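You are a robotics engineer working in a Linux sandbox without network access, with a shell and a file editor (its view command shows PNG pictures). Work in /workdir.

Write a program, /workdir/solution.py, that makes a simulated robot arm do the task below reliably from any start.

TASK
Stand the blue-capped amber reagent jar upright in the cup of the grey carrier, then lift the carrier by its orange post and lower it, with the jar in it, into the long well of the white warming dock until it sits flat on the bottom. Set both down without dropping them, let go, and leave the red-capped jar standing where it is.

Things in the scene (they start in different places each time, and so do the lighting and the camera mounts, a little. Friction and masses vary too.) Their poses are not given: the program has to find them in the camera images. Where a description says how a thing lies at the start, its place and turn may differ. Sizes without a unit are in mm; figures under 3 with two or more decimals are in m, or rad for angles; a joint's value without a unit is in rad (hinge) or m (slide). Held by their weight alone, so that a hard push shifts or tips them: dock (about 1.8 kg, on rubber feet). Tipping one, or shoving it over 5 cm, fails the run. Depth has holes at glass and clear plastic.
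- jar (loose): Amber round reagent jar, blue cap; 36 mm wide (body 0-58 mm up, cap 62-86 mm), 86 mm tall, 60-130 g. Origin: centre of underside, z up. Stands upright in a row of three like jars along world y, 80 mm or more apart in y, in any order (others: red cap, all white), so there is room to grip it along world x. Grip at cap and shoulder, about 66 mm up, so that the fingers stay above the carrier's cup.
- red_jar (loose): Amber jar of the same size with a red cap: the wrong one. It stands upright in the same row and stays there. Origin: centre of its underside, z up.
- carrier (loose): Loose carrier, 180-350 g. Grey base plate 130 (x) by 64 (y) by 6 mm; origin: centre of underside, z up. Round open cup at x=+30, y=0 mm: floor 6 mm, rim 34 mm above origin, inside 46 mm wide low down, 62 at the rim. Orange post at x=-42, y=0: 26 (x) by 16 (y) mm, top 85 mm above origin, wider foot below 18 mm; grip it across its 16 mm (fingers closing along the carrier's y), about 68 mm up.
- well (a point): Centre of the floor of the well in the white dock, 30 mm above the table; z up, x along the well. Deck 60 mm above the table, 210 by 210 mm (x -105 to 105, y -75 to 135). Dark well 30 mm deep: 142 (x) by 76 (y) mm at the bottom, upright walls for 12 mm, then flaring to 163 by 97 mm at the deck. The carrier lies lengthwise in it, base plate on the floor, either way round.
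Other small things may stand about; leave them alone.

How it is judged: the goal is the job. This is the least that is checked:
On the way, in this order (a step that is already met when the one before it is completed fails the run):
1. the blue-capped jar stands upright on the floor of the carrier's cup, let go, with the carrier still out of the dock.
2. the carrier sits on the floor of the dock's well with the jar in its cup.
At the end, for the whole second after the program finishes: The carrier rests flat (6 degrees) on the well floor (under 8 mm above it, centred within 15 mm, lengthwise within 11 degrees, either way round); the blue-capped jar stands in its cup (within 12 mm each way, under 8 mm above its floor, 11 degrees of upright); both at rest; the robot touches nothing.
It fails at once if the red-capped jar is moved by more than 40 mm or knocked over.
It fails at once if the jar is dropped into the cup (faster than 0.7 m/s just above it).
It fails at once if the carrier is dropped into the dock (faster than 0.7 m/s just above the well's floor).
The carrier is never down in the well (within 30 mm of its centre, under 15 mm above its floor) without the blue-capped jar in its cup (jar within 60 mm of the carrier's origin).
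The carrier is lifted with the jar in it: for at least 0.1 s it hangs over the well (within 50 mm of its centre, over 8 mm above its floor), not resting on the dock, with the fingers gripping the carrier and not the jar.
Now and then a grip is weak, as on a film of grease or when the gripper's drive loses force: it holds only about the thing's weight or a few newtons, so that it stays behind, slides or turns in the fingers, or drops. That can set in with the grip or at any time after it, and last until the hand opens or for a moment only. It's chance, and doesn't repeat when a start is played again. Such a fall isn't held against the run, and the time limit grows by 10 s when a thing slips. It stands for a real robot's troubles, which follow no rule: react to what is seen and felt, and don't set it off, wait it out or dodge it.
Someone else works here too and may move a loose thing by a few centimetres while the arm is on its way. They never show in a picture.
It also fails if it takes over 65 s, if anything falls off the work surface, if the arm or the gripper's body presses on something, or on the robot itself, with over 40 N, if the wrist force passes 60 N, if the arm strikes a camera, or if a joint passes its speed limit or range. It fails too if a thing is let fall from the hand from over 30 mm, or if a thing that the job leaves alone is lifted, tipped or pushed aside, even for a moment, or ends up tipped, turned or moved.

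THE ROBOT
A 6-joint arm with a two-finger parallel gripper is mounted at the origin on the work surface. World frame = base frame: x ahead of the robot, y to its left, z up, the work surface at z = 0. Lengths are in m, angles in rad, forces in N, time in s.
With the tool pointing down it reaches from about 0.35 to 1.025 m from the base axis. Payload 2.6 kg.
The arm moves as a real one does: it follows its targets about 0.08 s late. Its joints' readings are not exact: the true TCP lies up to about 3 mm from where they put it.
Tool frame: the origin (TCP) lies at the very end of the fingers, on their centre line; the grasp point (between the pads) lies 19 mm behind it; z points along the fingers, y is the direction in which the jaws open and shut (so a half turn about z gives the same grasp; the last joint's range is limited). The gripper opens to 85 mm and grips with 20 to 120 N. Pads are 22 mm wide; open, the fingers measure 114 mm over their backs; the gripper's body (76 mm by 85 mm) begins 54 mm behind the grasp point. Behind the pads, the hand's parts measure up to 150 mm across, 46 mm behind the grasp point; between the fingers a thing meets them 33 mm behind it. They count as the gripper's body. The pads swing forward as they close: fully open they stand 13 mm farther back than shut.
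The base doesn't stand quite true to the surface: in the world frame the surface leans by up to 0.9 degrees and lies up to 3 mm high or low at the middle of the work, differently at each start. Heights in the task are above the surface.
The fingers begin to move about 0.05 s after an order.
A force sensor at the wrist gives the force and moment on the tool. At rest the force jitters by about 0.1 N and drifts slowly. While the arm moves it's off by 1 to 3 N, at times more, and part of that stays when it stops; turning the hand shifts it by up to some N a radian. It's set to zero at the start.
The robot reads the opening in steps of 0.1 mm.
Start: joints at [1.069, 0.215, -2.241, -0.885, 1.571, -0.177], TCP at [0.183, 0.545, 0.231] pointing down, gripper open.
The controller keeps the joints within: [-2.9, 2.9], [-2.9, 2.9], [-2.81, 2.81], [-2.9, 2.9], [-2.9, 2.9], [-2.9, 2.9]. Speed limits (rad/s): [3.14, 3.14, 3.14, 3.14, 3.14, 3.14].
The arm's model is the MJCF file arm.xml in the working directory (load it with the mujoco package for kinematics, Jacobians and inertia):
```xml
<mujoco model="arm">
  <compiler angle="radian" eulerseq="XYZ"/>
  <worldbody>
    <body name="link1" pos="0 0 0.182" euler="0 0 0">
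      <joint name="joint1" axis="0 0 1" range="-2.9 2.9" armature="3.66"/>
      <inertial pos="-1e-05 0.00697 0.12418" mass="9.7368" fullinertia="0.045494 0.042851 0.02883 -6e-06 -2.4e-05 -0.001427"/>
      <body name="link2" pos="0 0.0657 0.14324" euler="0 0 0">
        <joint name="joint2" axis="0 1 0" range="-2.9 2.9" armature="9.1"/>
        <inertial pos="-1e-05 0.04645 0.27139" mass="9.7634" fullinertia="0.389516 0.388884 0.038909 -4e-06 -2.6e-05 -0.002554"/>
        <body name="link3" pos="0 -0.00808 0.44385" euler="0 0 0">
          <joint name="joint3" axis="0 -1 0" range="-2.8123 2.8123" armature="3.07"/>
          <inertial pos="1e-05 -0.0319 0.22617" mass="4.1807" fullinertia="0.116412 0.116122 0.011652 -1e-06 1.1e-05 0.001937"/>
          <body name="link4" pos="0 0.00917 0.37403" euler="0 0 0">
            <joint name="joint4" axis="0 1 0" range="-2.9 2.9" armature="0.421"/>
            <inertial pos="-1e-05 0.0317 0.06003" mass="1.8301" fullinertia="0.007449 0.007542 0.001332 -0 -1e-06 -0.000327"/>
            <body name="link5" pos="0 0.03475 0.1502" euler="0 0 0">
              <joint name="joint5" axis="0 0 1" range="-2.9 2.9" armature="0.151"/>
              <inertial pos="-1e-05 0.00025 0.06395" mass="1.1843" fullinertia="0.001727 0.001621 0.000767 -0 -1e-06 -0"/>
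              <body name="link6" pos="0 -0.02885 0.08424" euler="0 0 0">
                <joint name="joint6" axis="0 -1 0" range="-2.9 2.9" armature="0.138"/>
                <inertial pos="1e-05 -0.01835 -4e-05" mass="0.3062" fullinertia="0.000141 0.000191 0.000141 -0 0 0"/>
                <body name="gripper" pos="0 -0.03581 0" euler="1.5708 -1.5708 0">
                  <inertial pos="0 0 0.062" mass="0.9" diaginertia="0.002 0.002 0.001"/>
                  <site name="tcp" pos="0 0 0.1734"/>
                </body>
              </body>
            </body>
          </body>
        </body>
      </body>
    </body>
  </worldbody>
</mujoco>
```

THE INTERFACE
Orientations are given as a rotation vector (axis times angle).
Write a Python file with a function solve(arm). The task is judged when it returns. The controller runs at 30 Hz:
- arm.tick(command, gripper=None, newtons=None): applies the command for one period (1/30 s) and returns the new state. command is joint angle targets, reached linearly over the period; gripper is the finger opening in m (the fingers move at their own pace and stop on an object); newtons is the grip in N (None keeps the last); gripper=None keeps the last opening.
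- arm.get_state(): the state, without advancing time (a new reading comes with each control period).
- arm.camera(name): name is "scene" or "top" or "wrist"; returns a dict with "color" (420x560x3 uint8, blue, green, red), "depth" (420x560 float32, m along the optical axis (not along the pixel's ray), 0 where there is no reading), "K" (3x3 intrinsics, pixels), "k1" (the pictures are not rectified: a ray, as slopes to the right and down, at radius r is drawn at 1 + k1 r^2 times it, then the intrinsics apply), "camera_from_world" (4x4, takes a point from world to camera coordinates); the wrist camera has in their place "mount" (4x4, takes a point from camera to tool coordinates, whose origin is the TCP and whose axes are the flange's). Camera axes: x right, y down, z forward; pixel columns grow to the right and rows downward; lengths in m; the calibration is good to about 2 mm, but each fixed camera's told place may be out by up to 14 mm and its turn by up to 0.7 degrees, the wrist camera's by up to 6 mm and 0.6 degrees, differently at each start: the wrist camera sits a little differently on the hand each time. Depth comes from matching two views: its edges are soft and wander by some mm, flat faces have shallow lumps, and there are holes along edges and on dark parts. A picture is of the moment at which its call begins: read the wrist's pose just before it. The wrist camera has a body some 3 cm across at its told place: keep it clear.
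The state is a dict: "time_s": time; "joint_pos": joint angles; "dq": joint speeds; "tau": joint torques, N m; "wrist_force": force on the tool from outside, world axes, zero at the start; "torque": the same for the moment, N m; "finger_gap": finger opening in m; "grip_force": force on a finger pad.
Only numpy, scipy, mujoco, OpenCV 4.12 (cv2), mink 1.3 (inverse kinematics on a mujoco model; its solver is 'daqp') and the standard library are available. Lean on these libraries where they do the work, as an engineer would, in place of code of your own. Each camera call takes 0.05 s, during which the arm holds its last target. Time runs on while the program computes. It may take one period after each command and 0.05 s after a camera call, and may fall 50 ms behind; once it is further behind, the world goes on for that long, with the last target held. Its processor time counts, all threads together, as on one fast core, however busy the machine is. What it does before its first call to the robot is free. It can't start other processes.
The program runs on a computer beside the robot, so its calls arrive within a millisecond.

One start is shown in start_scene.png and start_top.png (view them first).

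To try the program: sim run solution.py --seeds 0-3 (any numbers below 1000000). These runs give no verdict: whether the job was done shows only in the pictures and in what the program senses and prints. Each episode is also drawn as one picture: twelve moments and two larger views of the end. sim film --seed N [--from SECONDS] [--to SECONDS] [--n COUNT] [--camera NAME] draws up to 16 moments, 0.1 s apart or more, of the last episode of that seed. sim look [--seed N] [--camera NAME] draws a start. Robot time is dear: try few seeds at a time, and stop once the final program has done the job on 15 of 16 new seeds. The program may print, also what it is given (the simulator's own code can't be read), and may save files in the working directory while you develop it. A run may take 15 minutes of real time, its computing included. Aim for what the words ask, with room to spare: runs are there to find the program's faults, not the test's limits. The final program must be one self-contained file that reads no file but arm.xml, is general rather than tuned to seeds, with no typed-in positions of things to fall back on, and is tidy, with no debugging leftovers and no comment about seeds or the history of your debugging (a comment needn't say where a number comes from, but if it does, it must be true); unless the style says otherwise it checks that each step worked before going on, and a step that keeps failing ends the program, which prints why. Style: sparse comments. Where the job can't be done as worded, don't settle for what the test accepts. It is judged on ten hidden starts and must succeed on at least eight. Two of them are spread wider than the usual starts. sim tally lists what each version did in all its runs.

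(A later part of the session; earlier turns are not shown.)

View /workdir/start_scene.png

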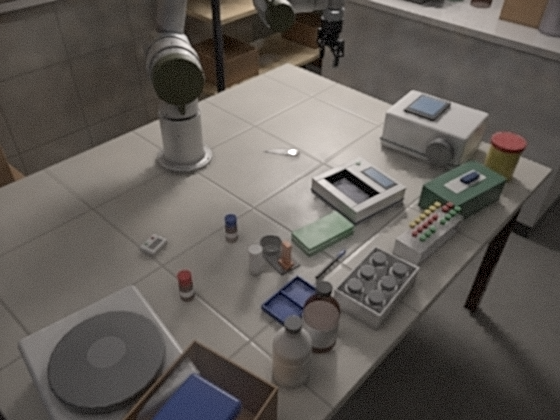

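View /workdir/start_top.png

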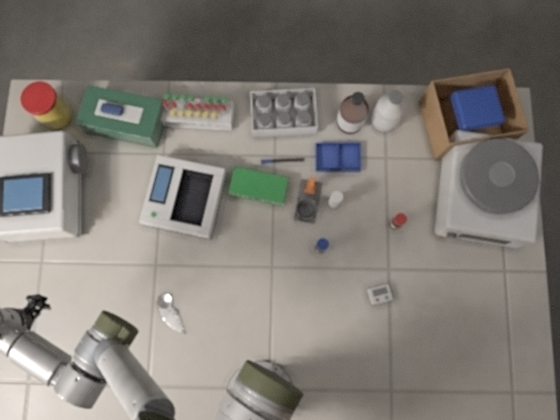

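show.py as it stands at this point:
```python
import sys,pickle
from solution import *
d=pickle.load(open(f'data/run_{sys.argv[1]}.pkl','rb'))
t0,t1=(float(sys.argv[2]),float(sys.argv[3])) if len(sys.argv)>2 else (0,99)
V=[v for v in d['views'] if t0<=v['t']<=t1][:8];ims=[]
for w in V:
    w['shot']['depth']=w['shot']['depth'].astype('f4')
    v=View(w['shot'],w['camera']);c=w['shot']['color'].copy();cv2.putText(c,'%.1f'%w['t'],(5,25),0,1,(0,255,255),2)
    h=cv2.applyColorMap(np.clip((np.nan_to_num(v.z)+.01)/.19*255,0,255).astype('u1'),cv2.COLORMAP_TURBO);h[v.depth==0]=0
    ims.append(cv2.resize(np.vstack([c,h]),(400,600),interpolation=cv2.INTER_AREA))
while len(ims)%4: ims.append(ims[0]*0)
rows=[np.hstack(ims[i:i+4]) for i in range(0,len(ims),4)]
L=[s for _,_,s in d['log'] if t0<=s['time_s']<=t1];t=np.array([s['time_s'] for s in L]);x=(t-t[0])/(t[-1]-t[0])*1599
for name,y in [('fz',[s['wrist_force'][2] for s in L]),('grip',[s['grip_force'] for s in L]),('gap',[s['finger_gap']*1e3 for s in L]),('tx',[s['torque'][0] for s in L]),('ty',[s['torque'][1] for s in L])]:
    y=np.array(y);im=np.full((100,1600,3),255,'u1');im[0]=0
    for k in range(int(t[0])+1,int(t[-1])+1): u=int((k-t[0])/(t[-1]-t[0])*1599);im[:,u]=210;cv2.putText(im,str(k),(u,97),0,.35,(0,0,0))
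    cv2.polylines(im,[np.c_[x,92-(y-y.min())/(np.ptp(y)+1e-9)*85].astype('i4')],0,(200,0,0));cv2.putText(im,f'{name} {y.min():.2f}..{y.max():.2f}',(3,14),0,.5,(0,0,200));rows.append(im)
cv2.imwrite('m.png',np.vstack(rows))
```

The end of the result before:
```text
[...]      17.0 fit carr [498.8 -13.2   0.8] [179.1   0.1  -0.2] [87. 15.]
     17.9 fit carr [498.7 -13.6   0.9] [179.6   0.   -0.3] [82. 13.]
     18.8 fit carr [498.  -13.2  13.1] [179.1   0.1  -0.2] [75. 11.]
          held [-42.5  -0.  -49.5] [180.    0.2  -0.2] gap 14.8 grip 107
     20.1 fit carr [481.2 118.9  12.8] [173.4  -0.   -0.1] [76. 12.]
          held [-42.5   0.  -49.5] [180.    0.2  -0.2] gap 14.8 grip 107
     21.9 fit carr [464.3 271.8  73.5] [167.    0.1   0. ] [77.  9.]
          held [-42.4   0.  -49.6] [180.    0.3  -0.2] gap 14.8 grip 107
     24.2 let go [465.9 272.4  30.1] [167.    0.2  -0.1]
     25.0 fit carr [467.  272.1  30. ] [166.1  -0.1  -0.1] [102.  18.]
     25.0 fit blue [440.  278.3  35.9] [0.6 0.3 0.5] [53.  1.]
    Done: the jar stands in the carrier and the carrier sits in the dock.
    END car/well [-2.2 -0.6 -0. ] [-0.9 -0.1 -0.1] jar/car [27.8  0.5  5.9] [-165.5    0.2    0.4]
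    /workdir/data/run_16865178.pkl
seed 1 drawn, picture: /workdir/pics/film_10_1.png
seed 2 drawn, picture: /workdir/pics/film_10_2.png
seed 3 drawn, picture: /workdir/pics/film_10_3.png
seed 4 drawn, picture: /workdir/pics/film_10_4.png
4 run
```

```bash
cd /workdir; cat > lg.py <<'E'
import sys,pickle,numpy as np,mujoco
np.set_printoptions(precision=2,suppress=True,linewidth=200)
m=mujoco.MjModel.from_xml_path('arm.xml');D=mujoco.MjData(m)
def fk(q): D.qpos[:]=q;mujoco.mj_kinematics(m,D);return D.site_xpos[0]*1e3
d=pickle.load(open(f'data/run_{sys.argv[1]}.pkl','rb'))
for q,k,s in d['log']:
    if float(sys.argv[2])<=s['time_s']<=float(sys.argv[3]): print('%.2f gap %.1f grip %.1f'%(s['time_s'],s['finger_gap']*1e3,s['grip_force']),s['wrist_force'],s['torque'],fk(s['joint_pos']).round(1),(fk(s['joint_pos'])-fk(q)).round(1),'%.2f'%s['joint_pos'][2],k or '')
E
python lg.py 16881406 8.3 9.9; echo; python lg.py 16881406 15.8 16.5; echo; python lg.py 16870179 11.2 12.6; python show.py 16881406 7 24
```

View /workdir/m.png

```text
8.30 gap 68.1 grip 0.0 [-4.93  8.02 -0.46] [ 0.03  0.01 -0.13] [ 402.6 -156.8   50.3] [-0.6  0.7  0.4] -2.70 
8.33 gap 68.1 grip 0.0 [-4.45  7.35 -0.75] [ 0.03  0.01 -0.13] [ 402.6 -156.8   49.5] [-0.6  0.8 -0.4] -2.70 
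8.37 gap 68.1 grip 0.0 [-4.65  7.37  0.11] [ 0.02  0.01 -0.14] [ 402.8 -156.9   49.5] [-0.4  0.6 -0.4] -2.70 
8.40 gap 68.1 grip 0.0 [-3.94  7.5   0.33] [ 0.04  0.01 -0.13] [ 403.2 -157.1   49.9] [-0.   0.4  0. ] -2.70 
8.43 gap 68.1 grip 0.0 [-4.14  7.74  0.29] [ 0.03 -0.01 -0.14] [ 403.6 -157.4   50.3] [0.4 0.1 0.5] -2.70 
8.47 gap 68.1 grip 0.0 [-4.17  7.49  0.14] [ 0.03 -0.01 -0.15] [ 403.7 -157.5   50.5] [0.5 0.  0.6] -2.70 
8.55 gap 68.1 grip 0.0 [-4.49  7.8   0.09] [ 0.04  0.   -0.14] [ 403.7 -157.6   50.5] [ 0.5 -0.1  0.7] -2.70 {'gripper': 0, 'newtons': 60}
8.58 gap 66.6 grip 0.0 [-4.29  7.66  0.01] [ 0.03 -0.01 -0.14] [ 403.8 -157.7   50.7] [ 0.6 -0.2  0.8] -2.70 
8.62 gap 62.2 grip 0.0 [-4.45  7.63 -0.1 ] [ 0.03  0.   -0.14] [ 403.8 -157.7   50.7] [ 0.6 -0.2  0.8] -2.70 
8.65 gap 57.3 grip 0.0 [-4.53  7.63 -0.22] [ 0.03  0.01 -0.15] [ 403.8 -157.8   50.7] [ 0.6 -0.2  0.8] -2.70 
8.68 gap 52.5 grip 0.0 [-4.44  7.59 -0.16] [ 0.04 -0.   -0.15] [ 403.8 -157.8   50.7] [ 0.6 -0.3  0.8] -2.70 
8.72 gap 47.5 grip 0.0 [-4.51  7.55 -0.09] [ 0.03  0.01 -0.14] [ 403.9 -157.9   50.8] [ 0.6 -0.3  0.9] -2.70 
8.75 gap 42.4 grip 0.0 [-4.31  7.52  0.16] [ 0.04 -0.   -0.15] [ 403.9 -157.9   50.8] [ 0.6 -0.4  0.9] -2.70 
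8.78 gap 37.3 grip 0.0 [-4.47  7.54 -0.01] [ 0.03  0.01 -0.15] [ 403.8 -157.9   50.7] [ 0.6 -0.4  0.8] -2.70 
8.82 gap 34.8 grip 59.8 [-3.97  6.88  2.17] [-0.01 -0.07 -0.14] [ 404.  -158.1   51. ] [ 0.8 -0.5  1.1] -2.70 
8.85 gap 34.8 grip 60.2 [-4.03  7.28  4.13] [-0.02 -0.05 -0.13] [ 404.1 -158.1   50.9] [ 0.9 -0.6  1. ] -2.70 
8.88 gap 34.8 grip 60.4 [-4.48  7.5   5.36] [ 0.09  0.05 -0.14] [ 404.1 -158.1   50.9] [ 0.9 -0.6  1. ] -2.70 
8.92 gap 34.8 grip 60.4 [-4.67  7.72  5.2 ] [ 0.08  0.05 -0.14] [ 404.1 -158.1   50.9] [ 0.9 -0.6  1. ] -2.70 
8.95 gap 34.8 grip 60.6 [-4.72  7.83  7.39] [ 0.13  0.17 -0.14] [ 404.1 -158.1   50.9] [ 0.9 -0.6  0.9] -2.70 
8.98 gap 34.8 grip 60.1 [-4.1   7.19  2.67] [ 0.01 -0.06 -0.15] [ 404.1 -158.1   50.8] [ 0.8 -0.6  0.3] -2.70 
9.02 gap 34.8 grip 60.7 [-4.23  7.5   5.47] [ 0.04  0.02 -0.14] [ 404.  -158.1   50.7] [ 0.8 -0.5 -1.1] -2.70 
9.05 gap 35.0 grip 46.0 [-3.43  7.13  0.65] [ 0.   -0.07 -0.15] [ 404.  -158.1   50.7] [ 0.6 -0.5 -3.2] -2.70 
9.08 gap 35.6 grip 13.8 [-3.69  7.01  0.63] [-0.02 -0.11 -0.14] [ 403.5 -157.8   50.5] [ 0.1 -0.2 -6. ] -2.70 
9.12 gap 35.8 grip 4.5 [-5.19  7.27 -2.09] [ 0.03  0.05 -0.14] [ 402.8 -157.5   51.1] [-0.6  0.1 -8. ] -2.70 
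9.15 gap 35.8 grip 3.2 [-4.93  7.86 -0.98] [ 0.08  0.09 -0.13] [ 403.  -157.5   53.2] [-0.4  0.1 -7.9] -2.70 
9.18 gap 35.8 grip 2.8 [-3.96  8.17  0.2 ] [ 0.06  0.   -0.14] [ 404.1 -158.    56.4] [ 0.7 -0.5 -5.9] -2.70 
9.22 gap 35.8 grip 2.7 [-3.7   7.64  1.4 ] [ 0.04 -0.   -0.15] [ 405.1 -158.7   59.5] [ 1.7 -1.2 -3.3] -2.70 
9.25 gap 35.8 grip 2.6 [-3.55  7.5   0.95] [ 0.02  0.   -0.15] [ 405.6 -159.2   61.6] [ 2.2 -1.6 -1.3] -2.70 
9.28 gap 35.8 grip 2.6 [-3.98  7.76  0.49] [ 0.03 -0.01 -0.15] [ 405.7 -159.2   62.9] [ 2.3 -1.6 -0. ] -2.70 
9.32 gap 35.8 grip 2.5 [-4.18  8.    0.06] [ 0.04 -0.03 -0.15] [ 405.4 -158.9   63.3] [ 2.  -1.4  0.4] -2.70 
9.35 gap 35.8 grip 2.5 [-4.37  7.4   0.41] [ 0.01 -0.04 -0.14] [ 405.  -158.7   63.3] [ 1.6 -1.2  0.4] -2.70 
9.38 gap 35.8 grip 2.6 [-4.85  7.23  0.04] [ 0.01 -0.02 -0.15] [ 404.6 -158.5   63. ] [ 1.2 -1.   0.2] -2.70 
9.42 gap 35.8 grip 2.6 [-4.36  7.7  -0.23] [ 0.   -0.03 -0.15] [ 404.3 -158.3   62.8] [ 0.9 -0.7 -0.1] -2.70 
9.50 gap 35.8 grip 2.6 [-3.96  7.33  0.12] [-0.01 -0.05 -0.13] [ 403.8 -158.    62.6] [ 0.5 -0.4 -0.5] -2.70 
9.53 gap 35.8 grip 2.7 [-4.21  7.4   0.08] [-0.   -0.06 -0.14] [ 403.6 -157.8   62.4] [ 0.3 -0.2 -1.4] -2.70 
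9.57 gap 35.8 grip 2.7 [-3.71  7.81  0.03] [ 0.01 -0.07 -0.14] [ 403.2 -157.6   62.4] [ 0.1  0.1 -2.7] -2.70 
9.60 gap 35.8 grip 2.6 [-4.36  8.3  -0.62] [ 0.03 -0.03 -0.14] [ 402.7 -157.6   62.7] [-0.4  0.2 -3.5] -2.70 
9.63 gap 35.8 grip 2.5 [-4.98  7.39 -0.83] [ 0.03  0.01 -0.14] [ 402.2 -157.9   63.6] [-0.7 -0.1 -3.2] -2.70 
9.67 gap 35.8 grip 2.4 [-4.22  7.05 -0.26] [ 0.04  0.04 -0.13] [ 402.2 -158.4   65.1] [-0.7 -0.6 -1.8] -2.70 
9.70 gap 35.8 grip 2.2 [-4.11  7.33  0.91] [ 0.04  0.02 -0.16] [ 402.6 -158.7   66.5] [-0.3 -0.8 -0.4] -2.70 
9.73 gap 35.8 grip 2.2 [-4.18  7.51  0.76] [ 0.03  0.01 -0.15] [ 403.  -158.7   67.3] [ 0.  -0.9  0.4] -2.70 
9.77 gap 35.8 grip 2.1 [-4.52  7.51  0.54] [ 0.02  0.02 -0.14] [ 403.1 -158.7   67.5] [ 0.1 -0.8  0.6] -2.70 
9.80 gap 35.8 grip 2.2 [-4.95  7.19  0.7 ] [ 0.01  0.01 -0.14] [ 403.  -158.6   67.5] [ 0.  -0.8  0.6] -2.70 
9.83 gap 35.8 grip 2.2 [-4.57  7.3   0.17] [ 0.01  0.   -0.14] [ 403.  -158.5   67.4] [ 0.  -0.7  0.7] -2.70 
9.87 gap 35.8 grip 2.6 [-4.59  7.15 -0.08] [-0.01  0.   -0.15] [ 403.  -158.4   67.3] [ 0.1 -0.6  1. ] -2.70 
9.90 gap 35.8 grip 2.6 [-4.83  7.23 -0.15] [ 0.01  0.01 -0.15] [ 403.1 -158.4   67.4] [ 0.1 -0.6  1.5] -2.70 

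15.83 gap 67.9 grip 0.0 [-4.4   7.54  0.06] [ 0.04 -0.   -0.14] [ 401.2 -156.6   50. ] [-0.4  0.4  0.1] -2.70 {'gripper': 0, 'newtons': 60}
15.87 gap 66.6 grip 0.0 [-4.52  7.46 -0.02] [ 0.04 -0.   -0.15] [ 401.3 -156.6   50. ] [-0.3  0.4  0.1] -2.70 
15.90 gap 62.2 grip 0.0 [-4.59  7.65 -0.48] [ 0.04  0.01 -0.16] [ 401.3 -156.7   49.9] [-0.3  0.3  0. ] -2.70 
15.93 gap 57.3 grip 0.0 [-4.75  7.68 -0.11] [ 0.02  0.01 -0.15] [ 401.3 -156.8   50. ] [-0.2  0.3  0.1] -2.70 
15.97 gap 52.5 grip 0.0 [-4.66  7.62  0.13] [ 0.03  0.   -0.14] [ 401.4 -156.8   50. ] [-0.1  0.2  0.1] -2.70 
16.00 gap 47.5 grip 0.0 [-4.62  7.47 -0.13] [ 0.05 -0.   -0.15] [ 401.5 -156.8   50. ] [-0.1  0.2  0.1] -2.70 
16.03 gap 42.4 grip 0.0 [-5.09  7.49 -0.23] [ 0.03  0.01 -0.15] [ 401.5 -156.8   50. ] [-0.1  0.2  0.1] -2.70 
16.07 gap 37.3 grip 0.0 [-4.91  7.44 -0.28] [ 0.03  0.01 -0.14] [ 401.5 -156.9   50. ] [-0.   0.1  0.1] -2.70 
16.10 gap 34.8 grip 59.8 [-4.08  7.05  1.59] [-0.01 -0.06 -0.14] [ 401.8 -157.1   50.3] [ 0.2 -0.   0.4] -2.70 
16.13 gap 34.8 grip 60.1 [-4.32  7.26  0.48] [-0.   -0.04 -0.15] [ 401.8 -157.1   50.3] [ 0.2 -0.1  0.4] -2.70 
16.17 gap 34.8 grip 60.5 [-4.88  8.29  3.87] [ 0.18  0.08 -0.13] [ 401.7 -157.1   50.2] [ 0.2 -0.1  0.3] -2.70 
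16.20 gap 34.8 grip 60.2 [-4.87  7.46  0.7 ] [ 0.06 -0.   -0.14] [ 401.7 -157.2   50.2] [ 0.2 -0.1  0.3] -2.70 
16.23 gap 34.8 grip 60.2 [-4.9   7.94  3.2 ] [ 0.11  0.07 -0.15] [ 401.7 -157.2   50.2] [ 0.2 -0.1  0.2] -2.70 
16.27 gap 34.8 grip 60.2 [-4.76  7.96  1.65] [ 0.12  0.04 -0.14] [ 401.7 -157.2   50.2] [ 0.1 -0.1 -0.3] -2.70 
16.30 gap 34.8 grip 60.2 [-4.84  8.15  2.53] [ 0.13  0.06 -0.14] [ 401.7 -157.2   50.2] [ 0.1 -0.1 -1.6] -2.70 
16.33 gap 34.8 grip 60.2 [-4.06  7.64 -0.3 ] [ 0.04 -0.05 -0.13] [ 401.7 -157.2   50.3] [-0.  -0.1 -3.6] -2.70 
16.37 gap 35.2 grip 37.1 [-4.69  7.42 -1.85] [ 0.03  0.   -0.14] [ 401.3 -157.1   50.5] [-0.5 -0.  -6.1] -2.70 
16.40 gap 35.3 grip 29.6 [-5.03  7.73 -2.31] [ 0.04  0.05 -0.14] [ 401.  -157.    51.6] [-0.8  0.1 -7.5] -2.70 
16.43 gap 35.3 grip 26.9 [-4.6   7.95 -1.75] [ 0.05  0.04 -0.13] [ 401.5 -157.2   54. ] [-0.2 -0.2 -7.1] -2.70 
16.47 gap 35.4 grip 26.1 [-4.45  7.79 -1.97] [ 0.05 -0.   -0.14] [ 402.6 -157.8   57.3] [ 0.8 -0.7 -5. ] -2.70 
16.50 gap 35.4 grip 25.9 [-4.47  7.16 -0.21] [ 0.03 -0.03 -0.13] [ 403.5 -158.5   60.3] [ 1.7 -1.4 -2.5] -2.70 

11.22 gap 34.7 grip 59.9 [-1.38 -1.13 -0.54] [ 0.03  0.05 -0.01] [552.4 -78.3  68.5] [ 0.9 -9.  -1.3] -2.38 
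11.26 gap 34.7 grip 59.9 [-0.94 -1.23 -1.99] [ 0.05  0.04 -0.02] [551.6 -73.3  68.4] [ 0.5 -6.9 -1.4] -2.39 
11.29 gap 34.7 grip 59.9 [-1.82 -1.34 -2.27] [ 0.07  0.05 -0.  ] [550.9 -69.2  68.3] [ 0.1 -4.7 -1.5] -2.39 
11.32 gap 34.7 grip 59.9 [-1.49 -1.06 -2.12] [ 0.08  0.04 -0.01] [550.4 -66.1  68.2] [-0.2 -2.6 -1.6] -2.39 
11.36 gap 34.7 grip 59.9 [-1.1  -0.97 -1.08] [ 0.07  0.05 -0.01] [550.1 -63.9  68.2] [-0.5 -1.  -1.6] -2.39 
11.39 gap 34.7 grip 59.9 [-0.96 -1.77 -1.68] [ 0.05  0.04 -0.01] [550.  -62.8  68.3] [-0.6  0.  -1.6] -2.39 
11.43 gap 34.7 grip 59.9 [-0.97 -1.93 -1.7 ] [ 0.02  0.04 -0.02] [550.  -62.3  68.3] [-0.6  0.5 -1.5] -2.39 
11.46 gap 34.7 grip 59.9 [-1.11 -2.32 -1.78] [-0.    0.03 -0.01] [550.  -62.3  68.4] [-0.5  0.5 -1.4] -2.39 
11.49 gap 34.7 grip 59.9 [-1.13 -2.64 -1.68] [-0.03  0.02 -0.02] [550.1 -62.5  68.5] [-0.5  0.3 -1.3] -2.39 
11.53 gap 34.7 grip 59.9 [-0.87 -2.68 -1.79] [-0.04  0.02 -0.02] [550.1 -62.6  68.5] [-0.4  0.2 -1.3] -2.39 
11.56 gap 34.7 grip 59.9 [-0.96 -2.4  -1.86] [-0.03  0.03 -0.01] [550.1 -62.5  68.5] [-0.5  0.3 -1.3] -2.39 
11.59 gap 34.7 grip 59.9 [-1.04 -2.21 -1.88] [-0.01  0.04 -0.02] [550.1 -62.4  68.5] [-0.5  0.4 -1.3] -2.39 
11.68 gap 35.7 grip 9.1 [-1.15 -2.76 -1.49] [-0.05  0.04 -0.02] [550.2 -62.6  68.7] [-0.4  0.2 -1.2] -2.39 
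11.71 gap 35.7 grip 8.1 [-1.13 -2.07 -1.08] [-0.04  0.03 -0.01] [550.3 -62.6  69. ] [-0.2  0.2 -0.9] -2.39 
11.74 gap 34.3 grip 62.1 [-0.84 -1.89 -1.75] [-0.02  0.02 -0.02] [550.4 -62.5  69.2] [-0.2  0.3 -0.7] -2.39 
11.78 gap 34.3 grip 62.1 [-1.06 -2.42 -2.12] [-0.02  0.03 -0.02] [550.4 -62.5  69.3] [-0.1  0.2 -0.6] -2.39 
11.81 gap 34.3 grip 62.1 [-1.18 -2.38 -2.07] [-0.05  0.02 -0.01] [550.6 -62.7  69.5] [ 0.   0.1 -0.4] -2.39 
11.84 gap 34.3 grip 62.1 [-0.86 -2.3  -1.9 ] [-0.03  0.03 -0.01] [550.6 -62.7  69.7] [ 0.1  0.  -0.2] -2.39 
11.93 gap 34.3 grip 62.1 [-0.71 -2.22 -1.79] [-0.    0.04 -0.02] [550.7 -62.6  69.8] [0.1 0.1 0.1] -2.39 
11.96 gap 34.3 grip 62.1 [-0.74 -2.16 -2.22] [-0.03  0.04 -0.01] [550.7 -62.7  69.9] [0.1 0.  1.1] -2.39 
11.99 gap 34.3 grip 62.1 [-0.89 -2.06 -2.59] [-0.02  0.06 -0.01] [550.9 -62.8  70.1] [ 0.3 -0.1  3. ] -2.39 
12.03 gap 34.3 grip 62.2 [-1.26 -2.31 -2.3 ] [ 0.01  0.09 -0.02] [551.5 -62.9  70.7] [ 0.9 -0.4  6.1] -2.39 
12.06 gap 34.3 grip 62.3 [-0.82 -2.41 -0.01] [-0.02  0.02 -0.02] [552.8 -63.4  71.3] [ 2.1 -1.   9.3] -2.39 
12.09 gap 34.3 grip 62.3 [ 0.86 -2.66  1.08] [-0.06 -0.1  -0.01] [553.5 -63.8  70.4] [ 2.8 -1.5 10.3] -2.39 
12.12 gap 34.3 grip 62.3 [ 0.26 -2.39  0.35] [-0.05 -0.03 -0.02] [552.7 -63.8  67.4] [ 2.  -1.5  8.4] -2.39 
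12.16 gap 34.3 grip 62.3 [-1.06 -2.68 -2.45] [-0.02  0.1  -0.02] [551.  -63.4  63.4] [ 0.3 -1.1  4.9] -2.39 
12.19 gap 34.3 grip 62.3 [-1.45 -2.63 -2.86] [ 0.    0.09 -0.01] [549.9 -62.9  60.4] [-0.9 -0.6  1.9] -2.39 
12.22 gap 34.3 grip 62.3 [-1.55 -2.28 -2.44] [ 0.    0.06 -0.02] [549.5 -62.7  58.9] [-1.2 -0.4  0.4] -2.39 
12.26 gap 34.3 grip 62.3 [-0.78 -2.4  -1.55] [-0.02  0.05 -0.01] [549.6 -62.7  58.5] [-1.1 -0.4 -0. ] -2.39 
12.29 gap 34.3 grip 62.3 [-0.68 -2.33 -1.3 ] [-0.04  0.03 -0.02] [549.8 -62.7  58.6] [-0.9 -0.4  0. ] -2.39 
12.32 gap 34.3 grip 62.3 [-0.51 -2.45 -1.47] [-0.01  0.02 -0.01] [549.9 -62.6  58.7] [-0.8 -0.3  0.2] -2.39 
12.36 gap 34.3 grip 62.3 [-0.57 -2.4  -1.46] [-0.02  0.04 -0.01] [550.  -62.5  58.8] [-0.7 -0.3  0.4] -2.39 
12.39 gap 34.3 grip 62.3 [-0.71 -2.24 -1.33] [-0.02  0.02 -0.02] [550.1 -62.5  58.8] [-0.7 -0.2  0.8] -2.39 
12.43 gap 34.3 grip 62.3 [-0.75 -2.74 -1.18] [-0.02  0.03 -0.02] [550.2 -62.5  58.8] [-0.6 -0.2  1.3] -2.39 
12.46 gap 34.3 grip 62.3 [-0.66 -2.64 -1.25] [-0.02  0.03 -0.01] [550.2 -62.4  58.6] [-0.5 -0.1  1.6] -2.39 
12.49 gap 34.3 grip 62.3 [-0.27 -2.38 -1.26] [-0.02  0.02 -0.02] [550.1 -62.3  58.1] [-0.7  0.   1.5] -2.39 
12.53 gap 34.3 grip 62.3 [-1.01 -2.52 -1.1 ] [-0.01  0.04 -0.03] [549.8 -62.2  57.4] [-0.9  0.1  1.3] -2.39 
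12.56 gap 34.3 grip 62.3 [-0.33 -2.19 -1.44] [-0.01  0.05 -0.02] [549.6 -62.1  56.6] [-1.2  0.2  1.1] -2.39 
12.59 gap 34.3 grip 63.1 [-1.65 -1.81  3.13] [-0.08  0.08 -0.02] [549.5 -62.   55.9] [-1.3  0.2  0.9] -2.39
```

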